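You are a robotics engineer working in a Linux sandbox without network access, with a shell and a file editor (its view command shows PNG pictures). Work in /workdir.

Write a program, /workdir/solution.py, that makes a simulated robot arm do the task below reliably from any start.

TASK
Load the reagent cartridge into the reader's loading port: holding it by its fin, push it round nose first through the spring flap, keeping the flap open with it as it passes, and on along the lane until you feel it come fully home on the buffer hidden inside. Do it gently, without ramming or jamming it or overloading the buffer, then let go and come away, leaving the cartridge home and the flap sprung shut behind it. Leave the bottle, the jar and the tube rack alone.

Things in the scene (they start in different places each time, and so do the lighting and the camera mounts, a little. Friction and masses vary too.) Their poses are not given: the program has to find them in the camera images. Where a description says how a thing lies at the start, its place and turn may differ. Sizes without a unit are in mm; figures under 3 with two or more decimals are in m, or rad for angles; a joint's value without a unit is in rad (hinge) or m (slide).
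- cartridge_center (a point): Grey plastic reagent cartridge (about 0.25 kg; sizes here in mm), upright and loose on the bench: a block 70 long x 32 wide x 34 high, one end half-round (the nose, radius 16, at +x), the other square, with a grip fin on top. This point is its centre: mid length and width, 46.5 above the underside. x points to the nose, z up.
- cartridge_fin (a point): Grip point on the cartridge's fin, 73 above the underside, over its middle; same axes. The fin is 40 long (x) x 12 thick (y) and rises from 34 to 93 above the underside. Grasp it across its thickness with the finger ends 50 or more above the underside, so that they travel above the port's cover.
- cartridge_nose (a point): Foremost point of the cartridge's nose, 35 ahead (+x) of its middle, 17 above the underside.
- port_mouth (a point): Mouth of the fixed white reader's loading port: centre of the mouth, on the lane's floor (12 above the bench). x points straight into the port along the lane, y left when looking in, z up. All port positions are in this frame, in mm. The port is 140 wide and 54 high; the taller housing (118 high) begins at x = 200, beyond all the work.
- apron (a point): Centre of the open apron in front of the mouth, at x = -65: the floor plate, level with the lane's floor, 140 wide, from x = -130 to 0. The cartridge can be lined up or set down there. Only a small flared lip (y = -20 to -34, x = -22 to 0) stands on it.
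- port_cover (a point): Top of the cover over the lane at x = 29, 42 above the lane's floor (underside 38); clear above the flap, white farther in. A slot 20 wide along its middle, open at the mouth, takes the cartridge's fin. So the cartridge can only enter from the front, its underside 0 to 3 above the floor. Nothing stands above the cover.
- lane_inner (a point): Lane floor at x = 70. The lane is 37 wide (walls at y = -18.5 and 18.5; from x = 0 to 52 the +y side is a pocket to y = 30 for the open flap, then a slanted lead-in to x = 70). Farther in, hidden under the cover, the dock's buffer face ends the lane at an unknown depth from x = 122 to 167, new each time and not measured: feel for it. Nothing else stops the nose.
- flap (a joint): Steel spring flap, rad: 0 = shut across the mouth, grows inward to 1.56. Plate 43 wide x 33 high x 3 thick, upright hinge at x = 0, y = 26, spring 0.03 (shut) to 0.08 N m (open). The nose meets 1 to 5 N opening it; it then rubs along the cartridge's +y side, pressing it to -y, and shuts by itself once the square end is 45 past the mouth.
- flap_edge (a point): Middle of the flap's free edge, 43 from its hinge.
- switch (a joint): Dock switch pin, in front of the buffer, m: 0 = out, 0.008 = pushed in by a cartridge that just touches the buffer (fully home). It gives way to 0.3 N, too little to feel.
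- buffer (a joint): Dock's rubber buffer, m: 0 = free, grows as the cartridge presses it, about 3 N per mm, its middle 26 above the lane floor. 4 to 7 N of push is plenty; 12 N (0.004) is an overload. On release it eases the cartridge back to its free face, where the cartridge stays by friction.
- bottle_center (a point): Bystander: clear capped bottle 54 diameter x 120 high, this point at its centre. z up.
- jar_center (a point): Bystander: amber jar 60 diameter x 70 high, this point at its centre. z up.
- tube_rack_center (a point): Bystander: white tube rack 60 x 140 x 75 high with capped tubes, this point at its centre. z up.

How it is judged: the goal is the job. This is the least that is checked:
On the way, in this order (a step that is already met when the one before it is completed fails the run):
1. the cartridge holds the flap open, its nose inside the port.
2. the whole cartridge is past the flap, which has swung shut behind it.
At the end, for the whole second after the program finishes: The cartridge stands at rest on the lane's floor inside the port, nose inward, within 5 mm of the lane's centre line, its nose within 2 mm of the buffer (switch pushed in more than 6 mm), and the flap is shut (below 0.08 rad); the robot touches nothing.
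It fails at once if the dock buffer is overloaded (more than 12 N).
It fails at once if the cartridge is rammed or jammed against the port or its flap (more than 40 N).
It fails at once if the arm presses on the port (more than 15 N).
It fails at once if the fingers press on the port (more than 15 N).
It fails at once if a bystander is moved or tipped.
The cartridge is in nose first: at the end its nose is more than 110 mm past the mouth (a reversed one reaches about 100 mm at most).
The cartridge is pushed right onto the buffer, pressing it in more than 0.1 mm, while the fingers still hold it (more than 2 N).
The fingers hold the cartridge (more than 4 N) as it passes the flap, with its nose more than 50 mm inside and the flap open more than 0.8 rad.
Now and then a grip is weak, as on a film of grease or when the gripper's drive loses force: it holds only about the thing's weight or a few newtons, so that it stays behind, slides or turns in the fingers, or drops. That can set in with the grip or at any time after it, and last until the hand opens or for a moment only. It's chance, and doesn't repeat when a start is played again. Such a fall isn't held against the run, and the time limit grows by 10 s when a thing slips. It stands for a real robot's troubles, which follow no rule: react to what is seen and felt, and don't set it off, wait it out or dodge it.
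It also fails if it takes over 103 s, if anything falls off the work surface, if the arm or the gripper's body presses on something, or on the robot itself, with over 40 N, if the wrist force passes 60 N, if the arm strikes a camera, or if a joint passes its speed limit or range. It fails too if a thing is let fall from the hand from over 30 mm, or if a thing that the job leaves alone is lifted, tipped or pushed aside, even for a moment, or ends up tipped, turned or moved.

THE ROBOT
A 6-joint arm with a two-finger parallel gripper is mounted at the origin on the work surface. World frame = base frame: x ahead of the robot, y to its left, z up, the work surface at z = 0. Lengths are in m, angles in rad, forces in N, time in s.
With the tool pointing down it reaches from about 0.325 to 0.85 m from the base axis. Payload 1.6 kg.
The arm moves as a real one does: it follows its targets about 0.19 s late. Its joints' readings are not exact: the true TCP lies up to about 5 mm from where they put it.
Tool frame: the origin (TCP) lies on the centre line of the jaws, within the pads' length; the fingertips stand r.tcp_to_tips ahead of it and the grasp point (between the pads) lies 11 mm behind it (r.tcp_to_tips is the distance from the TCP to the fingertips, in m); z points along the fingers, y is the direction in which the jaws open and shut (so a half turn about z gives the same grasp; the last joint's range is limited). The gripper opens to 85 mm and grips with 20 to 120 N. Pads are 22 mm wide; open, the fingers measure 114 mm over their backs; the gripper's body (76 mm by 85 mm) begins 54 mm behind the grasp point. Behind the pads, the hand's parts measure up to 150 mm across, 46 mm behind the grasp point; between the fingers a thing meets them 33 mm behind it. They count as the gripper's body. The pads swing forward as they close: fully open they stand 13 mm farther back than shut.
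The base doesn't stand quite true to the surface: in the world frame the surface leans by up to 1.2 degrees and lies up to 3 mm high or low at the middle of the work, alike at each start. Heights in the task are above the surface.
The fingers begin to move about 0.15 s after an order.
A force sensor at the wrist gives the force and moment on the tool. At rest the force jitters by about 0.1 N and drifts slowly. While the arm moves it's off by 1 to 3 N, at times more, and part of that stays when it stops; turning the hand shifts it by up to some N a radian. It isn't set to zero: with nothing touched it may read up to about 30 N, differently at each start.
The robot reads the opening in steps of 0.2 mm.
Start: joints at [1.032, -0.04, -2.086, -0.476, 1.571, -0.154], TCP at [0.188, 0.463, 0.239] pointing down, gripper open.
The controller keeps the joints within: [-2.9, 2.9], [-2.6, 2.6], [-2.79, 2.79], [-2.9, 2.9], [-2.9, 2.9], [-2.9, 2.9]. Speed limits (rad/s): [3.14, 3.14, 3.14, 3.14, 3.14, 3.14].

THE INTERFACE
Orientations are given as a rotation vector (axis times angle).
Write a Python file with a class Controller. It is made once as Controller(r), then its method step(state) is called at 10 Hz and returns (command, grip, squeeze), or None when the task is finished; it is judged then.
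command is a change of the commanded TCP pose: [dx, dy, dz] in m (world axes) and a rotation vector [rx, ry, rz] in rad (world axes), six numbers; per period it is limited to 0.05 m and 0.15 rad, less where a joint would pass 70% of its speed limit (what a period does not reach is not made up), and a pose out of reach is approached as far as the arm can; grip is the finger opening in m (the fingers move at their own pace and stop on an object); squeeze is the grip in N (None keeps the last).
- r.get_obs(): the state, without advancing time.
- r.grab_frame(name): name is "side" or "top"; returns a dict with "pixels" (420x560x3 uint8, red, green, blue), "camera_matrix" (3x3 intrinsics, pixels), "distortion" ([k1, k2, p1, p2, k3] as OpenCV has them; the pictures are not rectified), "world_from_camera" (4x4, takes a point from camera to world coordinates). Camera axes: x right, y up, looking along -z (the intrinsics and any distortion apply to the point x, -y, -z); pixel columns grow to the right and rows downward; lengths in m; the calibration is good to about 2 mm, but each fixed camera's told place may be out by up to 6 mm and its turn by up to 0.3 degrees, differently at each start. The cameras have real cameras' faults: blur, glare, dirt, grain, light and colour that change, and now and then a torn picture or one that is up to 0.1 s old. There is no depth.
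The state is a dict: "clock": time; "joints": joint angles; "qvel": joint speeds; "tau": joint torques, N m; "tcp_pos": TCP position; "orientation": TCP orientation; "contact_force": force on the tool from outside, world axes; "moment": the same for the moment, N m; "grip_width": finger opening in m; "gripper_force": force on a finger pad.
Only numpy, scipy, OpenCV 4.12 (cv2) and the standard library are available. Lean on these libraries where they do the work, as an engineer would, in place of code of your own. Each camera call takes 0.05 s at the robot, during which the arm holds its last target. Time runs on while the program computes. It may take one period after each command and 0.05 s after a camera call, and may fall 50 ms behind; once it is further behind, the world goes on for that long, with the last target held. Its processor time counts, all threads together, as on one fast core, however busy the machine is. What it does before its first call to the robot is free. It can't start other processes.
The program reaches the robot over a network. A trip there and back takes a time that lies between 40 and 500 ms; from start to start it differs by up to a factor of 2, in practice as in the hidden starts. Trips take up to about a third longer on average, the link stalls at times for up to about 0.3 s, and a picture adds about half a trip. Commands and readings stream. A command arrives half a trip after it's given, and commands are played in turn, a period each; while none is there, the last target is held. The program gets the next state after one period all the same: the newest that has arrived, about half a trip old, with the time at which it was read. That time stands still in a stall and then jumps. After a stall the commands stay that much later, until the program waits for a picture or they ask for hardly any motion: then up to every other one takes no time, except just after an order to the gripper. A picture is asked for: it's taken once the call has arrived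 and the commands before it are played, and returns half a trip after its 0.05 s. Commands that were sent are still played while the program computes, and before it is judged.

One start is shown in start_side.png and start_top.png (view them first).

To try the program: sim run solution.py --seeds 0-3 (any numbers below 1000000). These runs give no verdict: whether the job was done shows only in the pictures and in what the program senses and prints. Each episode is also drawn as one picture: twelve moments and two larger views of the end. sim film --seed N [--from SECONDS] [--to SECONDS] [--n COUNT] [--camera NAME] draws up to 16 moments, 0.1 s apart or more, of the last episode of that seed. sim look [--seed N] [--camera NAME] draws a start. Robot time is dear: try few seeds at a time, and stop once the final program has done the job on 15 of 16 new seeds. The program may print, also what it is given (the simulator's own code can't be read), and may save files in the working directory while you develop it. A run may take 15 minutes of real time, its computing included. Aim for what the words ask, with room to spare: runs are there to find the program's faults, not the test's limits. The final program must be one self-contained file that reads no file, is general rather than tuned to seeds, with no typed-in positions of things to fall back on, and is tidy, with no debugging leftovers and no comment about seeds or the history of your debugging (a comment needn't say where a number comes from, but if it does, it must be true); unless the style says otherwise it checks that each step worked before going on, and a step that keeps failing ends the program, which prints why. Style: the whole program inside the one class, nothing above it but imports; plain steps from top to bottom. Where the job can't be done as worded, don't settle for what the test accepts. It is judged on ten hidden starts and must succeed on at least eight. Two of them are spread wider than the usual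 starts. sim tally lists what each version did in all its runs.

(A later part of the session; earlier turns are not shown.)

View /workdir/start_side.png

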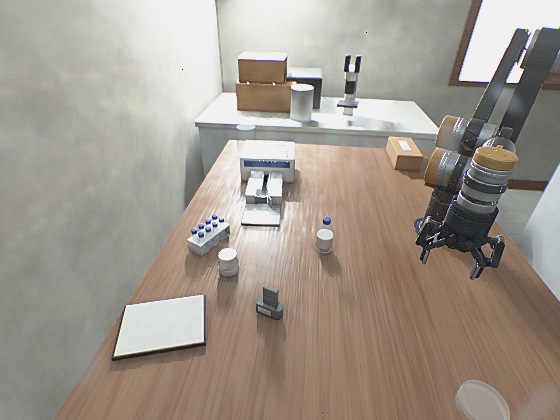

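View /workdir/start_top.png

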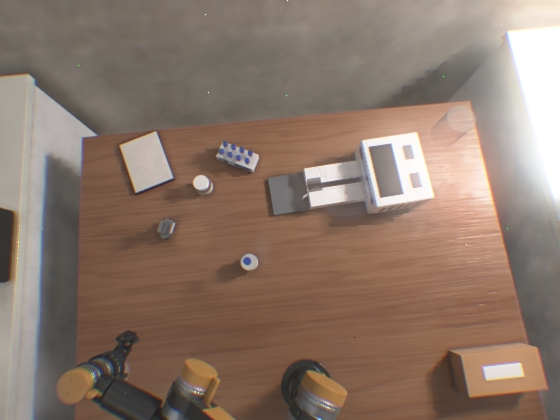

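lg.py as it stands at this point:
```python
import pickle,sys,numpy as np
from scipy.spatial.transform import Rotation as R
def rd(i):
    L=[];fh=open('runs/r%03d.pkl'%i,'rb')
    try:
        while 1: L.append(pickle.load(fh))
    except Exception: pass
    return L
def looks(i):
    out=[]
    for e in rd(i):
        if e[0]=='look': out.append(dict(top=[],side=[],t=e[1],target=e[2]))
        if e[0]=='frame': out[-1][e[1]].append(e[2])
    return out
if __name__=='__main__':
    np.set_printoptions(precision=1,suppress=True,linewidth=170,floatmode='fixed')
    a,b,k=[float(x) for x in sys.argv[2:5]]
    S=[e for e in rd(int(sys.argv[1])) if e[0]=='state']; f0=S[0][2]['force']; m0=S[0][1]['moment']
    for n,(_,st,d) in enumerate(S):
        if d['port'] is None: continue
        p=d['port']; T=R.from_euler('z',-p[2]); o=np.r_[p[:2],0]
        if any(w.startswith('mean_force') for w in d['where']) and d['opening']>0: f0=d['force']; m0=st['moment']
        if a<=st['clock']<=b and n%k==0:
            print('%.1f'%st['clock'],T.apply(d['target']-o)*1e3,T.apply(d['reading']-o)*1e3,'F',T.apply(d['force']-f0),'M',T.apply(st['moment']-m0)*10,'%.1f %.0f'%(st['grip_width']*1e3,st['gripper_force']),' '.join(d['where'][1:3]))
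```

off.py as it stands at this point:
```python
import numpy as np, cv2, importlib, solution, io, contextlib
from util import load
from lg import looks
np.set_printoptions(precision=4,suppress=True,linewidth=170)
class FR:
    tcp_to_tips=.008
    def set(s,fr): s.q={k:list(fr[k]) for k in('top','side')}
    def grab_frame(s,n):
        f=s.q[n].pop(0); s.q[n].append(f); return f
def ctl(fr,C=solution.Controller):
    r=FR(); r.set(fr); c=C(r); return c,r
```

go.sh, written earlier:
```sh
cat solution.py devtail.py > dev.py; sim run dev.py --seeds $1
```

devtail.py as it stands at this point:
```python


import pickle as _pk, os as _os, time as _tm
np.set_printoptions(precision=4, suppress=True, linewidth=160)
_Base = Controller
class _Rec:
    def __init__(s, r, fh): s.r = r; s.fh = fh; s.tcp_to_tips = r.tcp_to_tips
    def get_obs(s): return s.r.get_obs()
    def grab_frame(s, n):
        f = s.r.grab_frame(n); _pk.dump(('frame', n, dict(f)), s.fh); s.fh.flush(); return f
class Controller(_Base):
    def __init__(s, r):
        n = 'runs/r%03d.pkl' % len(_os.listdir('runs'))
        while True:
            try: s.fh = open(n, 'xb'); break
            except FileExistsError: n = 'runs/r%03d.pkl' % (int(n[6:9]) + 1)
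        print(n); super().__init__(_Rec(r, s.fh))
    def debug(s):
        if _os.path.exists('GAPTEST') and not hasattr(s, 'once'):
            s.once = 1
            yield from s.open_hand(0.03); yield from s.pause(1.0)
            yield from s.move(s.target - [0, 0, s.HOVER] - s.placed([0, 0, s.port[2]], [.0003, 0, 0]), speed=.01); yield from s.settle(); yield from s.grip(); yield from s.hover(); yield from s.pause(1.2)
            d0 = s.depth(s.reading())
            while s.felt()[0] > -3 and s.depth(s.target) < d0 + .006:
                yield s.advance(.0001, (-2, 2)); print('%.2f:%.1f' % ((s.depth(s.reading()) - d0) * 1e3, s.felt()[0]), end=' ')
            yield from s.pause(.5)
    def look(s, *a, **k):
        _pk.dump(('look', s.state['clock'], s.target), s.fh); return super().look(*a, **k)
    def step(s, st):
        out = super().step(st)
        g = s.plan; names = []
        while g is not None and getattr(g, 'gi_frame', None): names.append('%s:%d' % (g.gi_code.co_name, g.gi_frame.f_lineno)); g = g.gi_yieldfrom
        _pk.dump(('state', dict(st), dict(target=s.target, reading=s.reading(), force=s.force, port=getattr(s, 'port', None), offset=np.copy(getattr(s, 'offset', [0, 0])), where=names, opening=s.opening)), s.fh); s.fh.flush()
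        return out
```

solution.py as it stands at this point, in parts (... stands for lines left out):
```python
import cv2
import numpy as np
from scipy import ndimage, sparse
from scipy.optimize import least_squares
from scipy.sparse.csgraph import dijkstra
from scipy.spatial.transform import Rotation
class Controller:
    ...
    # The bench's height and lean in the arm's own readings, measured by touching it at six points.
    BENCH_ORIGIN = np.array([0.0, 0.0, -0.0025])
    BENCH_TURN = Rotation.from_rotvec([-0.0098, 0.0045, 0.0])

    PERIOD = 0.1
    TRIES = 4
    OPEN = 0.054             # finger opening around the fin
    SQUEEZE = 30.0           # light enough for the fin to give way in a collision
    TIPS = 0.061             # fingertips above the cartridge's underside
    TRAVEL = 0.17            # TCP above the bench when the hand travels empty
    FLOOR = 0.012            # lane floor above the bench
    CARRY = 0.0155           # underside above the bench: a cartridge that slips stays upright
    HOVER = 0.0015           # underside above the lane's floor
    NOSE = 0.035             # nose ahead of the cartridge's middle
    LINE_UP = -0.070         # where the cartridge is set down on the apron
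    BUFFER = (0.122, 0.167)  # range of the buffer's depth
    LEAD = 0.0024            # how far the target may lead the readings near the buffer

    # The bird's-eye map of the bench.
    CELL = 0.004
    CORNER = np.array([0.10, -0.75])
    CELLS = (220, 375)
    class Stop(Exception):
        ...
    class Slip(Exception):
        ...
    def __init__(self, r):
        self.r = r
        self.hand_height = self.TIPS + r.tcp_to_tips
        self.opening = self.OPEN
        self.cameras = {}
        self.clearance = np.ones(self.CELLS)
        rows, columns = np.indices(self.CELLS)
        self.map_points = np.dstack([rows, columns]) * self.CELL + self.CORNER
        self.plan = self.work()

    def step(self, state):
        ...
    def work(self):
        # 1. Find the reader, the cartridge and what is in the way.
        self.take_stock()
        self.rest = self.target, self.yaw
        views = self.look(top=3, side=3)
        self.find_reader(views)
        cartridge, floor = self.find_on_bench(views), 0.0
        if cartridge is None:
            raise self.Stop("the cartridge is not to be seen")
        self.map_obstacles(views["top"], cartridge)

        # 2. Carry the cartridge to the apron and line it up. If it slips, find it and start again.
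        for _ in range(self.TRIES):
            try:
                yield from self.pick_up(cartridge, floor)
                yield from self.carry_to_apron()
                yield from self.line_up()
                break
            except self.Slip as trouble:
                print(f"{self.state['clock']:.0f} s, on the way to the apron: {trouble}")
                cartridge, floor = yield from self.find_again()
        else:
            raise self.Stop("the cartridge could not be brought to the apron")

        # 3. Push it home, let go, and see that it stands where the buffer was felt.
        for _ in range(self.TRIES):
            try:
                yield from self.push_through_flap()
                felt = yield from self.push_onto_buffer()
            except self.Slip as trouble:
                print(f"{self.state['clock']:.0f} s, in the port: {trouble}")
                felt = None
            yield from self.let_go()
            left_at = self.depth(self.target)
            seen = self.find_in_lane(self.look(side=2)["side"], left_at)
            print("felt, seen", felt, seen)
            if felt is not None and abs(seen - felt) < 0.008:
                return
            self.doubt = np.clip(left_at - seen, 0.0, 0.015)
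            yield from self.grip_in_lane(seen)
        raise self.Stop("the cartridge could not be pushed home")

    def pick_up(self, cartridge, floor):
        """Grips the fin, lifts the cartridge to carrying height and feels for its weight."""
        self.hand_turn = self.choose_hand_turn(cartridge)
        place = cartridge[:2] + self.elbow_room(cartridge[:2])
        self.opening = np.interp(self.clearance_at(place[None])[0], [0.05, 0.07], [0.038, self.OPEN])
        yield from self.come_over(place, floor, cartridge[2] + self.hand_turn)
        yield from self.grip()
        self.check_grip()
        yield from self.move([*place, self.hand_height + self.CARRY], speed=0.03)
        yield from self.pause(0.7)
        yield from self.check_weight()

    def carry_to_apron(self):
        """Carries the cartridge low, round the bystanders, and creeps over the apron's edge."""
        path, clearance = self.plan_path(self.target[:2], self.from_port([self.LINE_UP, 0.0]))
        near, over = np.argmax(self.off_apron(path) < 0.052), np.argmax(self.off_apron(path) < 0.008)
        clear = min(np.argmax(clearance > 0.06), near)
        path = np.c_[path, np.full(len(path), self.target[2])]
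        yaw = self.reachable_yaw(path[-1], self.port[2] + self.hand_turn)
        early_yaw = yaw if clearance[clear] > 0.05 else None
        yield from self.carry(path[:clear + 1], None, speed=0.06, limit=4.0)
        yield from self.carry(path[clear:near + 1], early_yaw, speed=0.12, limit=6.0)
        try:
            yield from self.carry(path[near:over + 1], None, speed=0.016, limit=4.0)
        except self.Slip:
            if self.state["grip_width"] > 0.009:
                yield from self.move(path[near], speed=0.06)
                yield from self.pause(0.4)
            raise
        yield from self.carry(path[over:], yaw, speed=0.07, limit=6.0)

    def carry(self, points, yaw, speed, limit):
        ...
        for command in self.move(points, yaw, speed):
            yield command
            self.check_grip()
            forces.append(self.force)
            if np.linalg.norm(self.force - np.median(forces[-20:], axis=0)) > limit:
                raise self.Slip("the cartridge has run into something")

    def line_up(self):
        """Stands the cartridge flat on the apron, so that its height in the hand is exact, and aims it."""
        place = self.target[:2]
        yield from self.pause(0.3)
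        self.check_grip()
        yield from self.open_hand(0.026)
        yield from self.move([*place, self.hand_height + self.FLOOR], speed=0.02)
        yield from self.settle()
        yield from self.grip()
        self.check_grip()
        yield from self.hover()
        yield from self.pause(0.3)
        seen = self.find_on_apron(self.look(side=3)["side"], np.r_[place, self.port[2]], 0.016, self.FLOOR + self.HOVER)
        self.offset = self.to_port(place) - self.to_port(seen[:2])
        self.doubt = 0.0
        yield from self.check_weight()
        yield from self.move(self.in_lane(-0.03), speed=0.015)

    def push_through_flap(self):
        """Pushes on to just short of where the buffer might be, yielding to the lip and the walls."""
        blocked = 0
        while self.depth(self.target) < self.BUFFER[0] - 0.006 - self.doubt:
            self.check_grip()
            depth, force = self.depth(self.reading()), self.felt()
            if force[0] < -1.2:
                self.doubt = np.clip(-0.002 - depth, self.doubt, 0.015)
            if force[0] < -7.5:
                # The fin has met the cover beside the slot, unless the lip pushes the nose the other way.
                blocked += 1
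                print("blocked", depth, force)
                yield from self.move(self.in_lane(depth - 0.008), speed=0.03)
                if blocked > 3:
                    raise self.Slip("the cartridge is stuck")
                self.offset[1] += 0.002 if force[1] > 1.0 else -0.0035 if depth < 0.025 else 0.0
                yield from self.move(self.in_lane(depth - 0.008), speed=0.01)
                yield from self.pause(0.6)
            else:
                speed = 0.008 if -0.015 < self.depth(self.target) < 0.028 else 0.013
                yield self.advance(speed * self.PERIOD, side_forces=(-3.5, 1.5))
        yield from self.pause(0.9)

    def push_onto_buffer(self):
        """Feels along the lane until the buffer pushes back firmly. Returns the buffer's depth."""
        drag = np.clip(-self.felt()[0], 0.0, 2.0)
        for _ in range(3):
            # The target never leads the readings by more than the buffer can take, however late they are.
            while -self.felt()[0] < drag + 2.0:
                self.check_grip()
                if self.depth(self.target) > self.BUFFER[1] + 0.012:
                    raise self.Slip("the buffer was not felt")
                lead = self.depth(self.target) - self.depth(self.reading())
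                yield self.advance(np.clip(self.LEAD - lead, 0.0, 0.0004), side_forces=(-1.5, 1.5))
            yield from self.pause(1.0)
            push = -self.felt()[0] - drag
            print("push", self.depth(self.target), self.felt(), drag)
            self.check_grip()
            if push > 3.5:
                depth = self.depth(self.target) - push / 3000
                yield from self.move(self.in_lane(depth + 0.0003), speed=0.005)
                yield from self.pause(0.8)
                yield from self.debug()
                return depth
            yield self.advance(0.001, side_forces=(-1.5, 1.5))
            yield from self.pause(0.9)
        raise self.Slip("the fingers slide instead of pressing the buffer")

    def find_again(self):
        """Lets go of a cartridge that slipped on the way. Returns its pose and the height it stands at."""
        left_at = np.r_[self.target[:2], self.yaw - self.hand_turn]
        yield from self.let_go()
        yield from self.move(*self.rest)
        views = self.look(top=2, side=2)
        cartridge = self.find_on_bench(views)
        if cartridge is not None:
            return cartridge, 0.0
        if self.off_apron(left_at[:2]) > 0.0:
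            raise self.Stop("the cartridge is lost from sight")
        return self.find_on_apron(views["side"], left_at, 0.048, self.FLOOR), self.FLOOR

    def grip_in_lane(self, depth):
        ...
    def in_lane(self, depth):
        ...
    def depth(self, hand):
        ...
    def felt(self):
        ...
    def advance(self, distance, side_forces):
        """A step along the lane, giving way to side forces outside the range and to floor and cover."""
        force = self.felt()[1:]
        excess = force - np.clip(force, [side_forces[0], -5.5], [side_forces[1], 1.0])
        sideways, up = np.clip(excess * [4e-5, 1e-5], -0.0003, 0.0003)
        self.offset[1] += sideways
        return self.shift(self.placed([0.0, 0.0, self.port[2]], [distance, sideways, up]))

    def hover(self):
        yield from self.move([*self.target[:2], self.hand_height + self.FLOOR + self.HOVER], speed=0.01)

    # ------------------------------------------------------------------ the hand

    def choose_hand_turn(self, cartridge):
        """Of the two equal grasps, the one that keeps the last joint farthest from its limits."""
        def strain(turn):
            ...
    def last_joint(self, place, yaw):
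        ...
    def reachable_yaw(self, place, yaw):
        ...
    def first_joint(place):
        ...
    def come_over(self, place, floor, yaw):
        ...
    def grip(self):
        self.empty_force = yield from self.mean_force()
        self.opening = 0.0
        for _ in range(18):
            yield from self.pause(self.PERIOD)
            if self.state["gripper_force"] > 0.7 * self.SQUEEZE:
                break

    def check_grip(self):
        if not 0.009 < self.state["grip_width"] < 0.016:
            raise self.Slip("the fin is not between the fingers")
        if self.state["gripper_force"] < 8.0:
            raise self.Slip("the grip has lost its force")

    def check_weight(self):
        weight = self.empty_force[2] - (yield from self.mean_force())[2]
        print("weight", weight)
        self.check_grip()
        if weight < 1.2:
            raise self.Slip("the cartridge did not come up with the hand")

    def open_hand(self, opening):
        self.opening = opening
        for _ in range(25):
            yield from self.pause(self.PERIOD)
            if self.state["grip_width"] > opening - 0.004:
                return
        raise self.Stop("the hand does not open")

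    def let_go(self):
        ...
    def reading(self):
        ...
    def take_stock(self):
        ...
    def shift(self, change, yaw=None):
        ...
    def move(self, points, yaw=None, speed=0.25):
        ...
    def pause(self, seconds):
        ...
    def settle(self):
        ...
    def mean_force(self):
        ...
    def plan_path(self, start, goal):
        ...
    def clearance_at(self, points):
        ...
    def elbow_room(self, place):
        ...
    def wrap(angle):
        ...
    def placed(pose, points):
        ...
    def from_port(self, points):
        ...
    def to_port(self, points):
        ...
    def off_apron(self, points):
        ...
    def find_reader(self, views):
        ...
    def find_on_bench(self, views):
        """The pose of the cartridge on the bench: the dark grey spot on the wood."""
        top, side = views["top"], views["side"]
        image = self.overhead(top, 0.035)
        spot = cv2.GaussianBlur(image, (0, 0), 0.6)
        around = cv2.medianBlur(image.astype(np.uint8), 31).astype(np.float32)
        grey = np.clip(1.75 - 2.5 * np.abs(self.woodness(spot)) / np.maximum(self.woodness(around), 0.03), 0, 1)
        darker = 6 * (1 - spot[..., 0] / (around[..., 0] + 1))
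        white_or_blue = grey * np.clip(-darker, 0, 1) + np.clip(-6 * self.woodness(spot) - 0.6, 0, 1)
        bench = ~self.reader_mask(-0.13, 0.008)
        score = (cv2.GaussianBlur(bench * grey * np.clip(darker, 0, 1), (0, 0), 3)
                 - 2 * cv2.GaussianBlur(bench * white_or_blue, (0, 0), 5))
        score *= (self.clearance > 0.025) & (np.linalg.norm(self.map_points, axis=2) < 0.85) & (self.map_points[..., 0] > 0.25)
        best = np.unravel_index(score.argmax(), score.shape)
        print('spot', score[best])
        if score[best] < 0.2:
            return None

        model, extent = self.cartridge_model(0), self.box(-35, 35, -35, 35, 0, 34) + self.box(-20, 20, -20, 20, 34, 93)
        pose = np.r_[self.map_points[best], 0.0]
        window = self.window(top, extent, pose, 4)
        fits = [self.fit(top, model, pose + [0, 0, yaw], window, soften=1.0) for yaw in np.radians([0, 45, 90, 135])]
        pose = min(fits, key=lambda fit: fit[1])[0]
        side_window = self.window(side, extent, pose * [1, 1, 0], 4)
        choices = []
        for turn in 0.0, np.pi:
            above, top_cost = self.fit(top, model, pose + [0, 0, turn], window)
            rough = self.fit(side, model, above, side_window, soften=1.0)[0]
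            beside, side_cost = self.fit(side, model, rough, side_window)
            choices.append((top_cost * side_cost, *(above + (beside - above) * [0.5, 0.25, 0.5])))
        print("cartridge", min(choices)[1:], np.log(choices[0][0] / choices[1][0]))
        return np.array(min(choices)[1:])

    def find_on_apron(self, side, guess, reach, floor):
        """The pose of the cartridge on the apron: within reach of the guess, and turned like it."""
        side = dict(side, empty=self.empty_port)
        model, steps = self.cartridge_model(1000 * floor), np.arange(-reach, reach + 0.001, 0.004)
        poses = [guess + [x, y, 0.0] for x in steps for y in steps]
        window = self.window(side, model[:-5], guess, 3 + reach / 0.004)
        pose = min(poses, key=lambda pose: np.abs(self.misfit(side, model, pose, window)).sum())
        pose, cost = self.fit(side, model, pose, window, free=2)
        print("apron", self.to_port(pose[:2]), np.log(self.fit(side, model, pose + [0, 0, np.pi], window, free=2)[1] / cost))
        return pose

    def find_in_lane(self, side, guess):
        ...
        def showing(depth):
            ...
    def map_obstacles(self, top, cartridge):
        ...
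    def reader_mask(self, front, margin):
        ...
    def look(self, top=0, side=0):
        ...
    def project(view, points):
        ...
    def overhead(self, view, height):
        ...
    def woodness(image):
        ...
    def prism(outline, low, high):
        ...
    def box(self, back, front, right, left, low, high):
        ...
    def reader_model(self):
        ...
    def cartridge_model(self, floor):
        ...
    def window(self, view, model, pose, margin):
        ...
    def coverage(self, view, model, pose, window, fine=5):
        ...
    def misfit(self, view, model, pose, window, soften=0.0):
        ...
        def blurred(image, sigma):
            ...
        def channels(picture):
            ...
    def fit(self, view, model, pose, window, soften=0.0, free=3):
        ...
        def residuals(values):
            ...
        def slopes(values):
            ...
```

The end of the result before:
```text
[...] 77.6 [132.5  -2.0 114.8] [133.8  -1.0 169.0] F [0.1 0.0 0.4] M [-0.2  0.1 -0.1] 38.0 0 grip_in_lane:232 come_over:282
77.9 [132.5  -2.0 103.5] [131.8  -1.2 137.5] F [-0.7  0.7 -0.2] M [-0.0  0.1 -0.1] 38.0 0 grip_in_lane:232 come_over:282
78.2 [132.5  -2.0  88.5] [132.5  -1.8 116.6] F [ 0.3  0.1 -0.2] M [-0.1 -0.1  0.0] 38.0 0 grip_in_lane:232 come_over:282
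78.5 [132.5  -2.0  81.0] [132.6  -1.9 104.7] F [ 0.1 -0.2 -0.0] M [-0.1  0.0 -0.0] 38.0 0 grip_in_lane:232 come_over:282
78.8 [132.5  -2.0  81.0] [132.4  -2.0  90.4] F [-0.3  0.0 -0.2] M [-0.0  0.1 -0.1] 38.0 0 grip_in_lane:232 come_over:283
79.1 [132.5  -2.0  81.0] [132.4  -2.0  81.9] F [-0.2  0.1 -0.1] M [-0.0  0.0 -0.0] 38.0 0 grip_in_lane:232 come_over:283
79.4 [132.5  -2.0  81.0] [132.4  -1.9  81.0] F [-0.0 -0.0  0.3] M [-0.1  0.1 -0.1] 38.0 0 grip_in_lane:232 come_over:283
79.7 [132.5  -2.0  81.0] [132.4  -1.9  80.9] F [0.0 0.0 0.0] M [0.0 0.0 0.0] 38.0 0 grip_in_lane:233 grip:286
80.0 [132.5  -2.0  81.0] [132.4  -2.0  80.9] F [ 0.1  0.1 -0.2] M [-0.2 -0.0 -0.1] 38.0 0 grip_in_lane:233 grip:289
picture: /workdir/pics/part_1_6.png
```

```bash
cd /workdir; python3 lg.py 7 18.5 26.2 1 | cut -c1-140; cat > t7.py <<'E'
from off import *; from lg import rd; import sys
def setup(i):
    L=looks(i); c,r=ctl(L[0])
    with contextlib.redirect_stdout(io.StringIO()):
        v=c.look(len(L[0]['top']),len(L[0]['side'])); c.find_reader(v)
    return c,r,L
def overlay(c,v,M,pose,ctr,k=10,h=24):
    u=c.project(v,ctr)[()] .astype(int).ravel(); im=cv2.resize(v['image'][u[1]-h:u[1]+h,u[0]-h:u[0]+h].clip(0,255).astype(np.uint8),None,fx=k,fy=k,interpolation=cv2.INTER_CUBIC)
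    for f in M:
        p=((c.project(v,c.placed(pose,f))-(u-h)+.5)*k).astype(np.int32)
        if cv2.contourArea(p,True)<0: cv2.polylines(im,[p],True,(0,255,0))
    return im
if __name__=='__main__':
    c,r,L=setup(7); ims=[]
    for l,g in zip(L[2:],(.064,.179,.1665)):
        r.set(l); v=c.look(side=2)['side']; d=c.find_in_lane(v,g); print(d,(c.costs[1]-c.costs[1].min()).astype(int))
        m=1000*(d-.035); ims.append(overlay(c,v,c.box(m-20,m+20,-6,6,54,105),c.port,c.placed(c.port,[[d-.035,0,.06]])))
    cv2.imwrite('v.png',np.hstack(ims)[...,::-1])
E
python3 t7.py
```

View /workdir/v.png

```text
18.6 [-81.4  -3.0  84.5] [-127.3  -37.1   84.4] F [ 1.0 -0.2 -3.1] M [-0.7  0.2 -1.3] 11.5 36 carry_to_apron:140 carry:146
18.7 [-75.7  -1.5  84.5] [-120.6  -33.6   84.4] F [ 1.5 -0.0 -2.6] M [-0.7  0.1 -1.4] 11.5 36 carry_to_apron:140 carry:146
18.8 [-71.9  -0.5  84.5] [-114.2  -29.5   84.4] F [ 0.9  0.0 -2.4] M [-0.8  0.1 -1.4] 11.5 36 carry_to_apron:140 carry:146
18.9 [-70.0   0.0  84.5] [-107.1  -24.1   84.4] F [ 1.7 -0.5 -3.3] M [-0.6  0.2 -1.3] 11.5 36 carry_to_apron:140 carry:146
19.0 [-70.0   0.0  84.5] [-101.9  -18.6   84.4] F [ 1.2 -0.2 -2.6] M [-0.6  0.2 -1.3] 11.5 36 line_up:155 pause:351
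19.1 [-70.0   0.0  84.5] [-96.3 -12.7  84.5] F [ 1.2 -0.5 -2.5] M [-0.6  0.3 -1.3] 11.5 36 line_up:155 pause:351
19.2 [-70.0   0.0  84.5] [-91.1  -8.5  84.4] F [ 0.8 -0.5 -2.8] M [-0.4  0.2 -1.4] 11.5 36 line_up:155 pause:351
19.3 [-70.0   0.0  84.5] [-85.8  -5.5  84.4] F [ 1.3 -0.4 -3.2] M [-0.3  0.0 -1.4] 11.5 36 line_up:157 open_hand:309
19.4 [-70.0   0.0  84.5] [-80.1  -3.2  84.4] F [ 1.5  0.1 -2.9] M [-0.3  0.1 -1.2] 11.5 36 line_up:157 open_hand:309
19.5 [-70.0   0.0  84.5] [-73.8  -1.3  84.4] F [ 1.4  0.1 -2.7] M [-0.5 -0.2 -1.4] 11.5 36 line_up:157 open_hand:309
19.6 [-70.0   0.0  84.5] [-71.6  -0.6  84.4] F [ 1.5  0.1 -2.5] M [-0.5 -0.2 -1.3] 11.5 36 line_up:157 open_hand:309
19.7 [-70.0   0.0  84.5] [-70.5  -0.3  84.4] F [ 1.3  0.1 -2.9] M [-0.6 -0.1 -1.4] 11.5 36 line_up:157 open_hand:309
19.8 [-70.0   0.0  84.5] [-70.2  -0.1  84.4] F [ 1.2 -0.2 -2.9] M [-0.5  0.2 -1.4] 11.5 36 line_up:157 open_hand:309
19.9 [-70.0   0.0  83.6] [-70.1   0.3  84.7] F [ 1.1  0.1 -0.0] M [-0.5  0.1 -1.4] 22.3 0 line_up:158 move:347
19.9 [-70.0   0.0  81.9] [-70.1   0.3  84.7] F [ 1.2 -0.4 -0.1] M [-0.6  0.1 -1.4] 25.9 0 line_up:158 move:347
20.1 [-70.0   0.0  81.0] [-70.0   0.3  84.8] F [ 1.2 -0.0 -0.2] M [-0.6  0.1 -1.3] 26.1 0 line_up:158 move:347
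20.1 [-70.0   0.0  81.0] [-70.0   0.3  84.8] F [ 0.9 -0.1  0.0] M [-0.6  0.2 -1.4] 26.1 0 line_up:159 settle:355
20.1 [-70.0   0.0  81.0] [-70.0   0.3  84.8] F [ 0.9 -0.1  0.0] M [-0.6  0.2 -1.4] 26.1 0 line_up:159 settle:355
20.4 [-70.0   0.0  81.0] [-70.0   0.3  84.7] F [ 1.1 -0.1  0.3] M [-0.5  0.3 -1.5] 26.1 0 line_up:159 settle:355
20.5 [-70.0   0.0  81.0] [-70.0   0.3  83.8] F [ 1.1 -0.1  0.0] M [-0.6  0.1 -1.3] 26.1 0 line_up:159 settle:355
20.6 [-70.0   0.0  81.0] [-70.0   0.6  83.0] F [1.4 0.1 0.3] M [-0.6  0.2 -1.4] 26.1 0 line_up:159 settle:355
20.7 [-70.0   0.0  81.0] [-70.0   0.5  82.2] F [ 1.3 -0.2  0.0] M [-0.5  0.1 -1.4] 26.1 0 line_up:159 settle:355
20.8 [-70.0   0.0  81.0] [-70.0   0.2  81.4] F [ 1.2 -0.2  0.2] M [-0.6  0.1 -1.3] 26.1 0 line_up:159 settle:355
20.9 [-70.0   0.0  81.0] [-70.0   0.1  81.1] F [ 1.3 -0.1 -0.1] M [-0.6  0.1 -1.4] 26.1 0 line_up:159 settle:358
21.0 [-70.0   0.0  81.0] [-70.0   0.1  81.0] F [ 1.2 -0.1 -0.2] M [-0.5  0.2 -1.4] 26.1 0 line_up:159 settle:358
21.1 [-70.0   0.0  81.0] [-70.0   0.0  81.0] F [ 1.3  0.1 -0.3] M [-0.5  0.1 -1.3] 26.1 0 line_up:159 settle:367
21.2 [-70.0   0.0  81.0] [-70.0   0.0  81.0] F [0.0 0.0 0.0] M [0.0 0.0 0.0] 26.1 0 line_up:160 grip:286
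21.3 [-70.0   0.0  81.0] [-70.0  -0.0  81.0] F [0.0 0.0 0.0] M [0.0 0.0 0.0] 26.1 0 line_up:160 grip:286
21.4 [-70.0   0.0  81.0] [-70.0  -0.0  80.9] F [0.0 0.0 0.0] M [0.0 0.0 0.0] 26.1 0 line_up:160 grip:286
21.5 [-70.0   0.0  81.0] [-70.0  -0.0  80.9] F [ 0.0 -0.1 -0.1] M [-0.0 -0.0  0.1] 26.1 0 line_up:160 grip:289
21.6 [-70.0   0.0  81.0] [-70.0  -0.0  80.9] F [ 0.0 -0.1 -0.1] M [-0.0  0.0  0.1] 26.1 0 line_up:160 grip:289
21.7 [-70.0   0.0  81.0] [-70.0  -0.0  80.9] F [ 0.0  0.0 -0.2] M [ 0.0 -0.0  0.2] 26.1 0 line_up:160 grip:289
21.8 [-70.0   0.0  81.0] [-69.9  -0.0  80.9] F [-0.1 -0.3 -0.0] M [ 0.1 -0.1  0.2] 26.1 0 line_up:160 grip:289
21.9 [-70.0   0.0  81.0] [-69.9  -0.0  80.9] F [-0.0  0.0 -0.0] M [-0.0  0.0  0.1] 26.1 0 line_up:160 grip:289
22.0 [-70.0   0.0  81.0] [-69.9  -0.0  80.9] F [-0.1 -0.2 -0.1] M [0.0 0.1 0.1] 24.6 0 line_up:160 grip:289
22.1 [-70.0   0.0  81.4] [-69.9   0.0  81.0] F [0.1 0.0 0.4] M [-0.8 -0.1 -0.0] 11.5 33 line_up:162 hover:258
22.2 [-70.0   0.0  82.1] [-69.8   0.0  81.0] F [-0.1  0.5  2.5] M [0.2 0.0 0.0] 11.5 33 line_up:162 hover:258
22.3 [-70.0   0.0  82.5] [-69.9   0.0  81.0] F [-0.1  0.1  1.7] M [0.2 0.1 0.0] 11.5 33 line_up:162 hover:258
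22.3 [-70.0   0.0  82.5] [-69.9   0.0  81.0] F [-0.3  0.4  2.0] M [0.2 0.0 0.2] 11.5 33 line_up:163 pause:351
22.5 [-70.0   0.0  82.5] [-69.8   0.0  81.0] F [0.1 0.3 2.3] M [0.0 0.0 0.3] 11.5 33 line_up:163 pause:351
22.6 [-70.0   0.0  82.5] [-69.8  -0.0  81.0] F [-0.1  0.1  2.1] M [-0.1  0.0  0.3] 11.5 33 line_up:163 pause:351
22.7 [-70.0   0.0  82.5] [-69.8  -0.0  80.9] F [0.1 0.5 3.0] M [ 1.4 -0.2  0.3] 11.5 33 line_up:167 check_weight:300
24.4 [-70.0   0.0  82.5] [-69.8  -0.2  82.3] F [-0.1  0.1 -2.6] M [-0.3 -0.1  0.1] 11.5 31 line_up:167 check_weight:300
24.5 [-70.0   0.0  82.5] [-69.8  -0.2  82.3] F [-0.1 -0.1 -2.6] M [-0.2 -0.0  0.1] 11.5 31 line_up:167 check_weight:300
24.6 [-69.4  -0.1  82.5] [-69.8  -0.2  82.3] F [ 0.1 -0.3 -2.7] M [-0.4 -0.0  0.2] 11.5 31 line_up:168 move:347
24.7 [-68.2  -0.4  82.5] [-69.8  -0.1  82.3] F [-0.0 -0.1 -2.7] M [-0.2 -0.1  0.1] 11.5 31 line_up:168 move:347
24.8 [-66.4  -0.8  82.5] [-69.8  -0.1  82.4] F [ 0.0 -0.2 -2.5] M [-0.2 -0.1  0.1] 11.5 31 line_up:168 move:347
24.9 [-64.6  -1.3  82.5] [-69.8  -0.1  82.4] F [ 0.0 -0.0 -2.5] M [-0.3 -0.0  0.1] 11.5 31 line_up:168 move:347
25.0 [-63.4  -1.5  82.5] [-69.8  -0.1  82.4] F [-0.2 -0.4 -2.5] M [-0.2 -0.1  0.2] 11.5 31 line_up:168 move:347
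25.1 [-62.8  -1.7  82.5] [-69.8  -0.1  82.5] F [-0.1 -0.2 -2.4] M [-0.3  0.0  0.1] 11.5 31 line_up:168 move:347
25.2 [-61.5  -1.7  82.5] [-69.7   0.1  82.8] F [-0.3  0.1 -2.1] M [-0.3  0.2  0.1] 11.5 30 push_through_flap:190
25.3 [-60.2  -1.7  82.5] [-69.2   0.4  83.1] F [-0.2  0.0 -2.2] M [-0.1  0.4  0.1] 11.5 30 push_through_flap:190
25.4 [-58.9  -1.7  82.5] [-67.8   0.4  83.4] F [-0.5  0.2 -1.7] M [ 0.0  0.7 -0.1] 11.5 30 push_through_flap:190
25.5 [-57.6  -1.7  82.5] [-65.8  -0.1  83.4] F [-0.5  0.1 -0.1] M [0.1 1.2 0.1] 11.5 30 push_through_flap:190
25.6 [-56.3  -1.7  82.5] [-64.3  -0.6  83.3] F [-0.8  0.2  0.7] M [0.3 1.6 0.0] 11.5 30 push_through_flap:190
25.7 [-55.0  -1.7  82.5] [-64.0  -0.8  83.3] F [-0.7  0.8  1.6] M [ 1.3  1.3 -0.1] 11.5 30 push_through_flap:190
25.8 [-53.7  -1.7  82.5] [-62.8  -1.1  83.1] F [-1.5  0.3  2.3] M [ 0.4  2.2 -0.1] 11.5 31 push_through_flap:190
25.9 [-52.4  -1.7  82.5] [-61.3  -1.4  82.9] F [-1.4  0.1  2.4] M [ 0.2  2.2 -0.1] 11.5 31 push_through_flap:190
26.0 [-51.1  -1.7  82.5] [-59.7  -1.5  82.7] F [-1.3  0.1  2.3] M [-0.0  2.2 -0.0] 11.5 31 push_through_flap:190
26.0 [-49.8  -1.7  82.6] [-59.6  -1.5  82.7] F [-1.4 -0.0  2.4] M [-0.1  2.2  0.1] 11.5 31 push_through_flap:190
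0.06400000000000008 [439 448 497 532 570 594 637 682 693 710 753 755 787 794 794 788 796 820 848 859 872 873 887 877 908 928 919 917 931 926 909 886 861 852 808 804 747 652 604 513 454 444
 462 434 340 243 196 137 103  54   0  70 124 132 145 184 238 259 298 325]
0.16700000000000007 [1808 1792 1749 1715 1666 1567 1500 1454 1383 1302 1221 1183 1113 1045 1009  946  910  860  836  815  806  772  721  662  635  617  599  541  485  460  444  407  370
  353  342  303  261  223  205  155  110   61   13    5    0   31   77  166  262  347  402  463  547  622  676  717  766  805  811  802]
0.1685000000000001 [2102 2059 2003 1975 1943 1882 1837 1793 1773 1758 1727 1658 1542 1497 1431 1330 1251 1197 1101 1046  979  910  856  813  759  725  689  653  594  553  524  502  498
  453  451  449  468  460  448  452  455  429  400  354  324  280  233  184  131   54   15    0   43  114  208  264  321  394  480  556]
```

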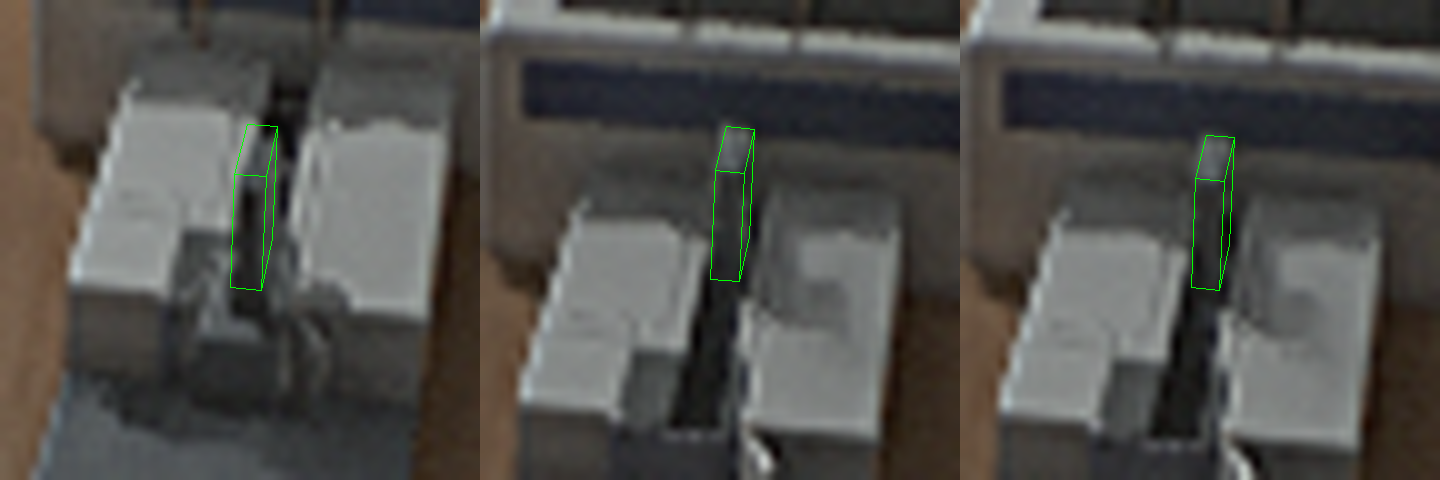

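```bash
cd /workdir; cat > ed.py <<'E'
s=open('solution.py').read()
def rep(a,b):
    global s
    assert s.count(a)==1,(s.count(a),a); s=s.replace(a,b)
def between(a,b,new):
    global s
    i=s.index(a); j=s.index(b,i); s=s[:i]+new+s[j:]
def save(): open('solution.py','w').write(s)
E
python3 - <<'E'
exec(open('ed.py').read())
between("        # 2. Carry","    def pick_up(",'''        # 2. Carry the cartridge to the apron and line it up. If it slips, find it and start again.
        for _ in range(self.TRIES):
            try:
                yield from self.pick_up(cartridge, floor)
                yield from self.carry_to_apron()
                yield from self.line_up()
                self.check_nose_first()
                break
            except self.Slip as trouble:
                print(f"At {self.state['clock']:.0f} s, on the way to the apron: {trouble}.")
                cartridge, floor = yield from self.find_again()
        else:
            raise self.Stop("the cartridge could not be brought to the apron")

        # 3. Push it home, let go, and see that it stands where the buffer was felt.
        lined_up = True
        for _ in range(self.TRIES):
            try:
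                if not lined_up:
                    yield from self.back_out()
                    yield from self.line_up()
                yield from self.push_through_flap()
                yield from self.push_onto_buffer()
                pressed = True
            except self.Slip as trouble:
                print(f"At {self.state['clock']:.0f} s, in the port: {trouble}.")
                pressed = False
            left_at = self.depth(self.target)
            if left_at < self.BACK_OUT and self.holding():
                lined_up = False
                continue
            yield from self.let_go()
            seen = self.find_in_lane(self.look(side=2)["side"], left_at)
            print("felt, seen", left_at, seen)
            if pressed and abs(seen - left_at) < 0.012:
                return
            yield from self.grip_in_lane(seen)
            lined_up = seen > self.BACK_OUT
        raise self.Stop("the cartridge could not be pushed home")

''')
between("    def line_up(","    def find_again(",'''    def line_up(self):
        """Stands the cartridge flat on the apron, so that its height in the hand is exact, and aims it."""
        place = self.target[:2]
        yield from self.pause(0.4)
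        yield from self.open_hand(0.026)
        yield from self.move([*place, self.hand_height + self.FLOOR], speed=0.02)
        yield from self.settle()
        yield from self.grip()
        self.check_grip()
        yield from self.hover()
        seen = self.find_on_apron(self.look(side=3)["side"], np.r_[place, self.port[2]], 0.024, self.FLOOR + self.HOVER)
        self.offset = self.to_port(place) - self.to_port(seen[:2]) + [0.0, self.aim]
        self.doubt = 0.0
        yield from self.check_weight()

    def check_nose_first(self):
        if self.nose_evidence < 0.0:
            self.hand_turn += np.pi
            self.nose_evidence = -self.nose_evidence
            raise self.Slip("the cartridge is the wrong way round")

    def push_through_flap(self):
        """Pushes on to just short of where the buffer might be, yielding to the lip and the walls."""
        yield from self.move(self.in_lane(self.depth(self.target)), speed=0.015)
        while self.depth(self.target) < self.BUFFER[0] - 0.006 - self.doubt:
            depth, force = self.depth(self.reading()), self.felt()
            if force[0] < -1.2:
                # A flap felt sooner than expected means that the nose is farther in than was seen.
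                self.doubt = np.clip(-0.002 - depth, self.doubt, 0.015)
            if force[0] < -7.5:
                if depth < 0.03:
                    # Either the lip pushes the nose to the left, or the fin has met the cover left of the slot.
                    self.aim += 0.004 if force[1] > 1.0 else -0.004
                yield from self.move(self.in_lane(depth - 0.003), speed=0.04)
                raise self.Slip("the cartridge is stuck")
            self.check_grip()
            self.check_off_floor()
            speed = 0.008 if -0.015 < self.depth(self.target) < 0.028 else 0.013
            yield self.advance(speed * self.PERIOD, side_forces=(-3.5, 1.5))
        yield from self.pause(0.9)

    def push_onto_buffer(self):
        """Feels along the lane until the buffer pushes back firmly."""
        drag = np.clip(-self.felt()[0], 0.0, 1.5)
        for _ in range(3):
            # The target never leads the readings by more than the buffer can take, however late they are.
            while -self.felt()[0] < drag + 2.0:
                self.check_grip()
                self.check_off_floor()
                if self.depth(self.target) > self.BUFFER[1] + 0.01 + self.doubt:
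                    raise self.Slip("the buffer was not felt")
                lead = self.depth(self.target) - self.depth(self.reading())
                yield self.advance(np.clip(self.LEAD - lead, 0.0, 0.0004), side_forces=(-2.0, 1.5))
            yield from self.pause(1.0)
            self.check_grip()
            print("push", self.depth(self.target), self.felt(), drag)
            if -self.felt()[0] > drag + 3.5:
                yield from self.debug()
                return
            yield self.advance(0.0008, side_forces=(-2.0, 1.5))
            yield from self.pause(0.9)
        raise self.Slip("the fingers slide instead of pressing the buffer")

    def back_out(self):
        yield from self.move(np.r_[self.in_lane(self.LINE_UP + self.NOSE)[:2], self.hand_height + self.FLOOR + self.HOVER],
                             speed=0.035)

''')
rep('''        yield from self.grip()
        yield from self.hover()

''','''        yield from self.grip()
        yield from self.hover()
        yield from self.pause(0.9)
        self.doubt = 0.012

''')
rep('''    def hover(self):
''','''    def check_off_floor(self):
        """A cartridge that has slid or turned in the fingers rests on the floor, and would wedge.

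        The force sensor drifts, so this is believed only a limited number of times.
        """
        self.resting = self.resting + 1 if self.felt()[2] > -0.35 * self.weight else 0
        if self.resting > 3 and self.floor_alarms < 2:
            self.floor_alarms += 1
            raise self.Slip("the cartridge has dropped to the floor")

    def hover(self):
        self.resting = 0
''')
between("    def check_grip(","    def open_hand(",'''    def holding(self):
        return 0.009 < self.state["grip_width"] < 0.016

    def check_grip(self):
        if not self.holding():
            raise self.Slip("the fin is not between the fingers")
        if self.state["gripper_force"] < 8.0:
            raise self.Slip("the grip has lost its force")

    def check_weight(self):
        weight = self.empty_force[2] - (yield from self.mean_force())[2]
        print("weight", weight)
        self.check_grip()
        if weight < 1.2:
            raise self.Slip("the cartridge did not come up with the hand")
        self.weight = weight

''')
rep('if self.state["grip_width"] > 0.009:','if self.holding():')
rep("speed=0.016, limit=4.0","speed=0.016, limit=3.5")
rep("SQUEEZE = 30.0","SQUEEZE = 40.0")
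rep("    BUFFER = (0.122","    BACK_OUT = 0.07          # after trouble at a lesser depth, the cartridge is lined up anew\n    BUFFER = (0.122")
rep("        self.cameras = {}\n","        self.aim = 0.0           # sideways correction learnt from being stuck at the mouth\n        self.floor_alarms = 0\n        self.cameras = {}\n")
rep('''        print("apron", self.to_port(pose[:2]), np.log(self.fit(side, model, pose + [0, 0, np.pi], window, free=2)[1] / cost))
''','''        window = self.window(side, model[:-5], pose, 3)
        costs = [self.fit(side, model, pose + [0, 0, turn], window, free=2)[1] for turn in (0.0, np.pi)]
        self.nose_evidence += np.log(costs[1] / costs[0])
        print("apron", self.to_port(pose[:2]), np.log(costs[1] / costs[0]))
''')
rep("        pose, cost = self.fit(side, model, pose, window, free=2)\n","        pose = self.fit(side, model, pose, window, free=2)[0]\n")
rep('''        print("cartridge", min(choices)[1:], np.log(choices[0][0] / choices[1][0]))''','''        self.nose_evidence = np.log(max(choices)[0] / min(choices)[0])
        print("cartridge", np.array(min(choices)[1:]), self.nose_evidence)''')
save()
d=open('devtail.py').read()
d=d.replace("yield from s.move(s.target - [0, 0, s.HOVER] - s.placed([0, 0, s.port[2]], [.0003, 0, 0]), speed=.01); yield from s.settle(); yield from s.grip(); yield from s.hover(); yield from s.pause(1.2)","yield from s.settle(); yield from s.grip(); yield from s.pause(1.2)")
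open('devtail.py','w').write(d)
E
cat > t8.py <<'E'
from t7 import *
def variants(c):
    def fin(depth):
        m=1000*(depth-.035); return c.box(m-20,m+20,-6,6,54,105)
    def full(depth):
        m=1000*(depth-.035); f=c.box(m-20,m+20,-6,6,46,105)
        if m-35<0: f=c.box(m-35,min(m+30,0),-16,16,12,46)+f
        return f
    def topface(depth): return fin(depth)[3:]
    return fin,full,topface
for i in eval(sys.argv[1]):
    c,r,L=setup(i); S=[e for e in rd(i) if e[0]=='state']
    for l in L[2:]:
        if len(l['side'])!=2 or l['top']: continue
        off=[e[2]['offset'] for e in S if e[1]['clock']<=l['t']][-1]; c.offset=off; g=c.depth(l['target'])
        r.set(l); v=c.look(side=2)['side']; out=[]
        for e in (1,0):
          side=dict(v,empty=c.empty_port) if e else v
          for sh in variants(c):
            D=np.arange(max(g-.1,-.06),g+.02,.002); w=c.window(side,sh(D[0])+sh(D[-1]),c.port,4)
            R=[c.misfit(side,sh(d),c.port,w) for d in D]
            out+=[D[np.argmin([np.abs(x).sum() for x in R])],D[np.argmin([np.sqrt(x*x+100).sum() for x in R])]]
        print(i,'%.0f'%(g*1e3),np.rint((np.array(out)-g)*1e3))
E
python3 t8.py "range(1,8)"; touch GAPTEST; sh go.sh 7-10; rm GAPTEST
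```

```text
1 135 [4. 4. 4. 4. 6. 8. 4. 4. 4. 4. 4. 4.]
2 146 [0. 0. 2. 0. 2. 2. 0. 0. 0. 0. 0. 0.]
3 158 [-2. -2. -2. -2. -2. -2. -2. -2. -4. -4. -4. -2.]
4 127 [-6. -6. -6. -6. -6. -6. -6. -6. -6. -6. -6. -6.]
5 150 [-4. -4. -4. -4. -4. -4. -4. -4. -4. -4. -4. -4.]
6 131 [ 0. -2.  0. -2.  0.  0.  0.  0. -2. -2. -2. -2.]
7 64 [  0.   0. -10.  -8. -10. -18.  -6.  -6. -10. -10. -10. -10.]
7 179 [-14. -14. -12. -12. -12. -12. -56. -56. -54. -54. -12. -56.]
7 170 [ -2.  -2.  -2.  -2.  -2.  -2. -56. -58. -54. -54. -54. -54.]
seed 7: ran (68.77 s, 1.17 s of it while the program computed)
  peaks (forces smoothed over 0.04 s; joint_speed as a share of its limit): {'wrist_N': 8.28, 'joint_speed': 0.28}
  printed:
    runs/r010.pkl
    reader [ 0.6003 -0.1259  4.5626] [ 4.0656 -2.6338 -4.9513]
    spot 0.7283519
    cartridge [0.4617 0.1368 1.2813] 0.23524005654049338
    trim [-0.0728 -0.5883 -1.473 ]
    weight 2.6397822534811346
    clearance 0.1674934041898356 0.06527747137087553
    trim [-0.0965  0.0451 -0.065 ]
    apron [-0.0677  0.0046] 0.1378643369017014
    weight 2.797821016570393
    push 0.13866341624182169 [-5.7556 -0.7803 -1.0484] 0.0
    trim [ 0.6066  2.6317 -0.2725]
    -0.02:1.7 -0.00:1.3 -0.01:1.6 0.01:1.4 0.01:1.5 0.03:1.5 0.02:1.6 0.01:1.6 0.01:1.6 0.01:1.5 0.02:1.5 0.02:1.6 0.00:1.6 -0.00:1.5 0.00:1.4 0.02:1.7 0.00:1.6 0.00:1.5 -0.00:1.9 0.01:1.7 0.01:1.7 0.01:1.8 0.00:1.7 -0.00:1.5 0.01:1.1 0.03:1.2 0.03:0.9 0.04:0.9 0.06:0.7 0.05:0.5 0.06:0.7 0.04:0.4 0.07:0.0 0.05:0.1 0.07:0.2 0.05:0.3 felt, seen 0.1422634162418217 0.13426341624182178
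    Done: the cartridge is home.
seed 8: ran (72.88 s, 0.84 s of it while the program computed)
  peaks (forces smoothed over 0.04 s; joint_speed as a share of its limit): {'wrist_N': 8.25, 'joint_speed': 0.34}
  printed:
    runs/r009.pkl
    reader [0.6241 0.0255 4.9244] [-3.6263 -5.4362  1.0184]
    spot 0.70430744
    cartridge [0.4869 0.2821 1.6905] 0.3692930234779546
    trim [-0.0898 -0.6267 -1.5064]
    weight 2.2643890500858035
    clearance 0.09125107044127415 0.06578919900952937
    trim [-0.0079 -0.0214  0.0387]
    apron [-0.0565  0.0018] 0.13969353333678425
    weight 2.30623814947663
    push 0.16334806387225673 [-5.5887  0.2807 -0.3119] 0.15959267793441187
    trim [-0.0024  2.9125 -0.3133]
    0.02:0.9 0.01:1.1 0.01:0.8 -0.02:1.0 -0.01:0.9 -0.01:1.0 -0.00:0.8 -0.01:1.1 -0.01:0.9 -0.01:0.7 -0.01:0.9 0.00:0.8 0.01:0.7 0.01:0.9 0.01:0.8 0.00:0.9 0.00:1.0 0.00:0.7 -0.02:0.8 -0.03:1.0 -0.02:0.9 -0.03:0.9 -0.05:0.9 -0.04:1.2 -0.03:0.8 -0.06:0.6 -0.01:0.2 0.01:0.2 -0.00:0.0 0.00:0.0 0.01:-0.0 -0.00:0.0 -0.00:-0.0 -0.00:0.2 -0.02:0.1 felt, seen 0.16684806387225673 0.1588480638722568
    Done: the cartridge is home.
seed 9: ran (65.9 s, 0.92 s of it while the program computed)
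  peaks (forces smoothed over 0.04 s; joint_speed as a share of its limit): {'wrist_N': 7.44, 'joint_speed': 0.22}
  printed:
    runs/r011.pkl
    reader [ 0.5693 -0.0048  4.9205] [-4.1119 11.3812  2.4589]
    spot 0.64755434
    cartridge [0.4872 0.1852 4.8438] 0.23060444989954532
    trim [-0.0941 -0.5797 -1.464 ]
    weight 3.3042678445917857
    clearance 0.09138180696447684 0.06551201438691912
    trim [ 0.0309 -0.0137  0.0482]
    apron [-0.0699  0.0091] 0.23228216625420114
    weight 3.265544509882916
    push 0.15634540062043645 [-6.0654 -0.0323 -1.0146] 0.3551554205630088
    trim [-0.1285  2.5105 -0.4935]
    0.00:2.2 0.01:2.0 0.01:1.9 0.01:1.9 0.01:1.9 -0.01:1.8 0.03:2.0 0.00:2.0 0.01:1.9 0.02:2.0 -0.03:2.1 0.01:1.9 0.01:2.0 0.00:2.0 0.01:1.9 0.00:2.0 -0.00:2.1 -0.00:2.1 0.00:2.2 -0.01:2.1 -0.01:2.3 0.00:2.2 0.03:1.7 0.03:1.2 0.02:1.1 0.03:1.3 0.03:0.7 0.06:0.4 0.05:0.2 0.04:0.2 0.05:0.3 0.06:0.3 0.06:-0.0 0.06:-0.0 0.04:0.1 0.04:0.2 0.02:0.1 0.03:0.2 felt, seen 0.16014540062043617 0.14814540062043624
    Done: the cartridge is home.
seed 10: ran (72.25 s, 0.78 s of it while the program computed)
  peaks (forces smoothed over 0.04 s; joint_speed as a share of its limit): {'wrist_N': 9.94, 'joint_speed': 0.26}
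  printed:
    runs/r008.pkl
    reader [ 0.5182 -0.1658  4.5059] [ 0.1489  5.7457 -1.568 ]
    spot 0.89556444
    cartridge [ 0.4466  0.4403 -1.0004] 0.5587032661806319
    trim [-0.0502 -0.6641 -1.559 ]
    weight 2.5925384529912634
    clearance 0.21594667973791687 0.0655335520840104
    trim [-0.0805  0.1733  0.064 ]
    apron [-0.0732  0.002 ] 0.06666216581622227
    weight 2.3819264572989582
    push 0.14739954697476343 [-5.7351  0.5194 -0.6989] 0.0
    trim [ 0.8295  2.169  -0.2572]
    -0.04:1.3 -0.02:1.4 -0.03:1.4 -0.02:1.3 -0.04:1.5 -0.02:1.4 -0.01:1.5 -0.02:1.2 -0.05:1.4 -0.01:1.2 -0.04:1.6 -0.02:1.5 -0.04:1.4 -0.01:1.4 -0.03:1.6 -0.04:1.5 -0.04:1.3 -0.03:1.5 -0.02:1.4 -0.04:1.5 -0.04:1.5 -0.04:1.2 -0.04:0.9 -0.01:0.8 -0.03:0.5 -0.02:0.4 -0.01:-0.2 -0.02:-0.1 -0.01:-0.1 -0.03:-0.1 -0.02:-0.0 -0.01:0.0 -0.02:0.0 -0.02:0.1 -0.02:0.2 -0.06:0.2 -0.09:0.1 -0.09:0.3 -0.10:0.3 -0.08:0.0 felt, seen 0.15139954697476313 0.1433995469747632
    Done: the cartridge is home.
seed 7 drawn, picture: /workdir/pics/film_30_7.png
seed 8 drawn, picture: /workdir/pics/film_30_8.png
seed 9 drawn, picture: /workdir/pics/film_30_9.png
seed 10 drawn, picture: /workdir/pics/film_30_10.png
4 run
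```

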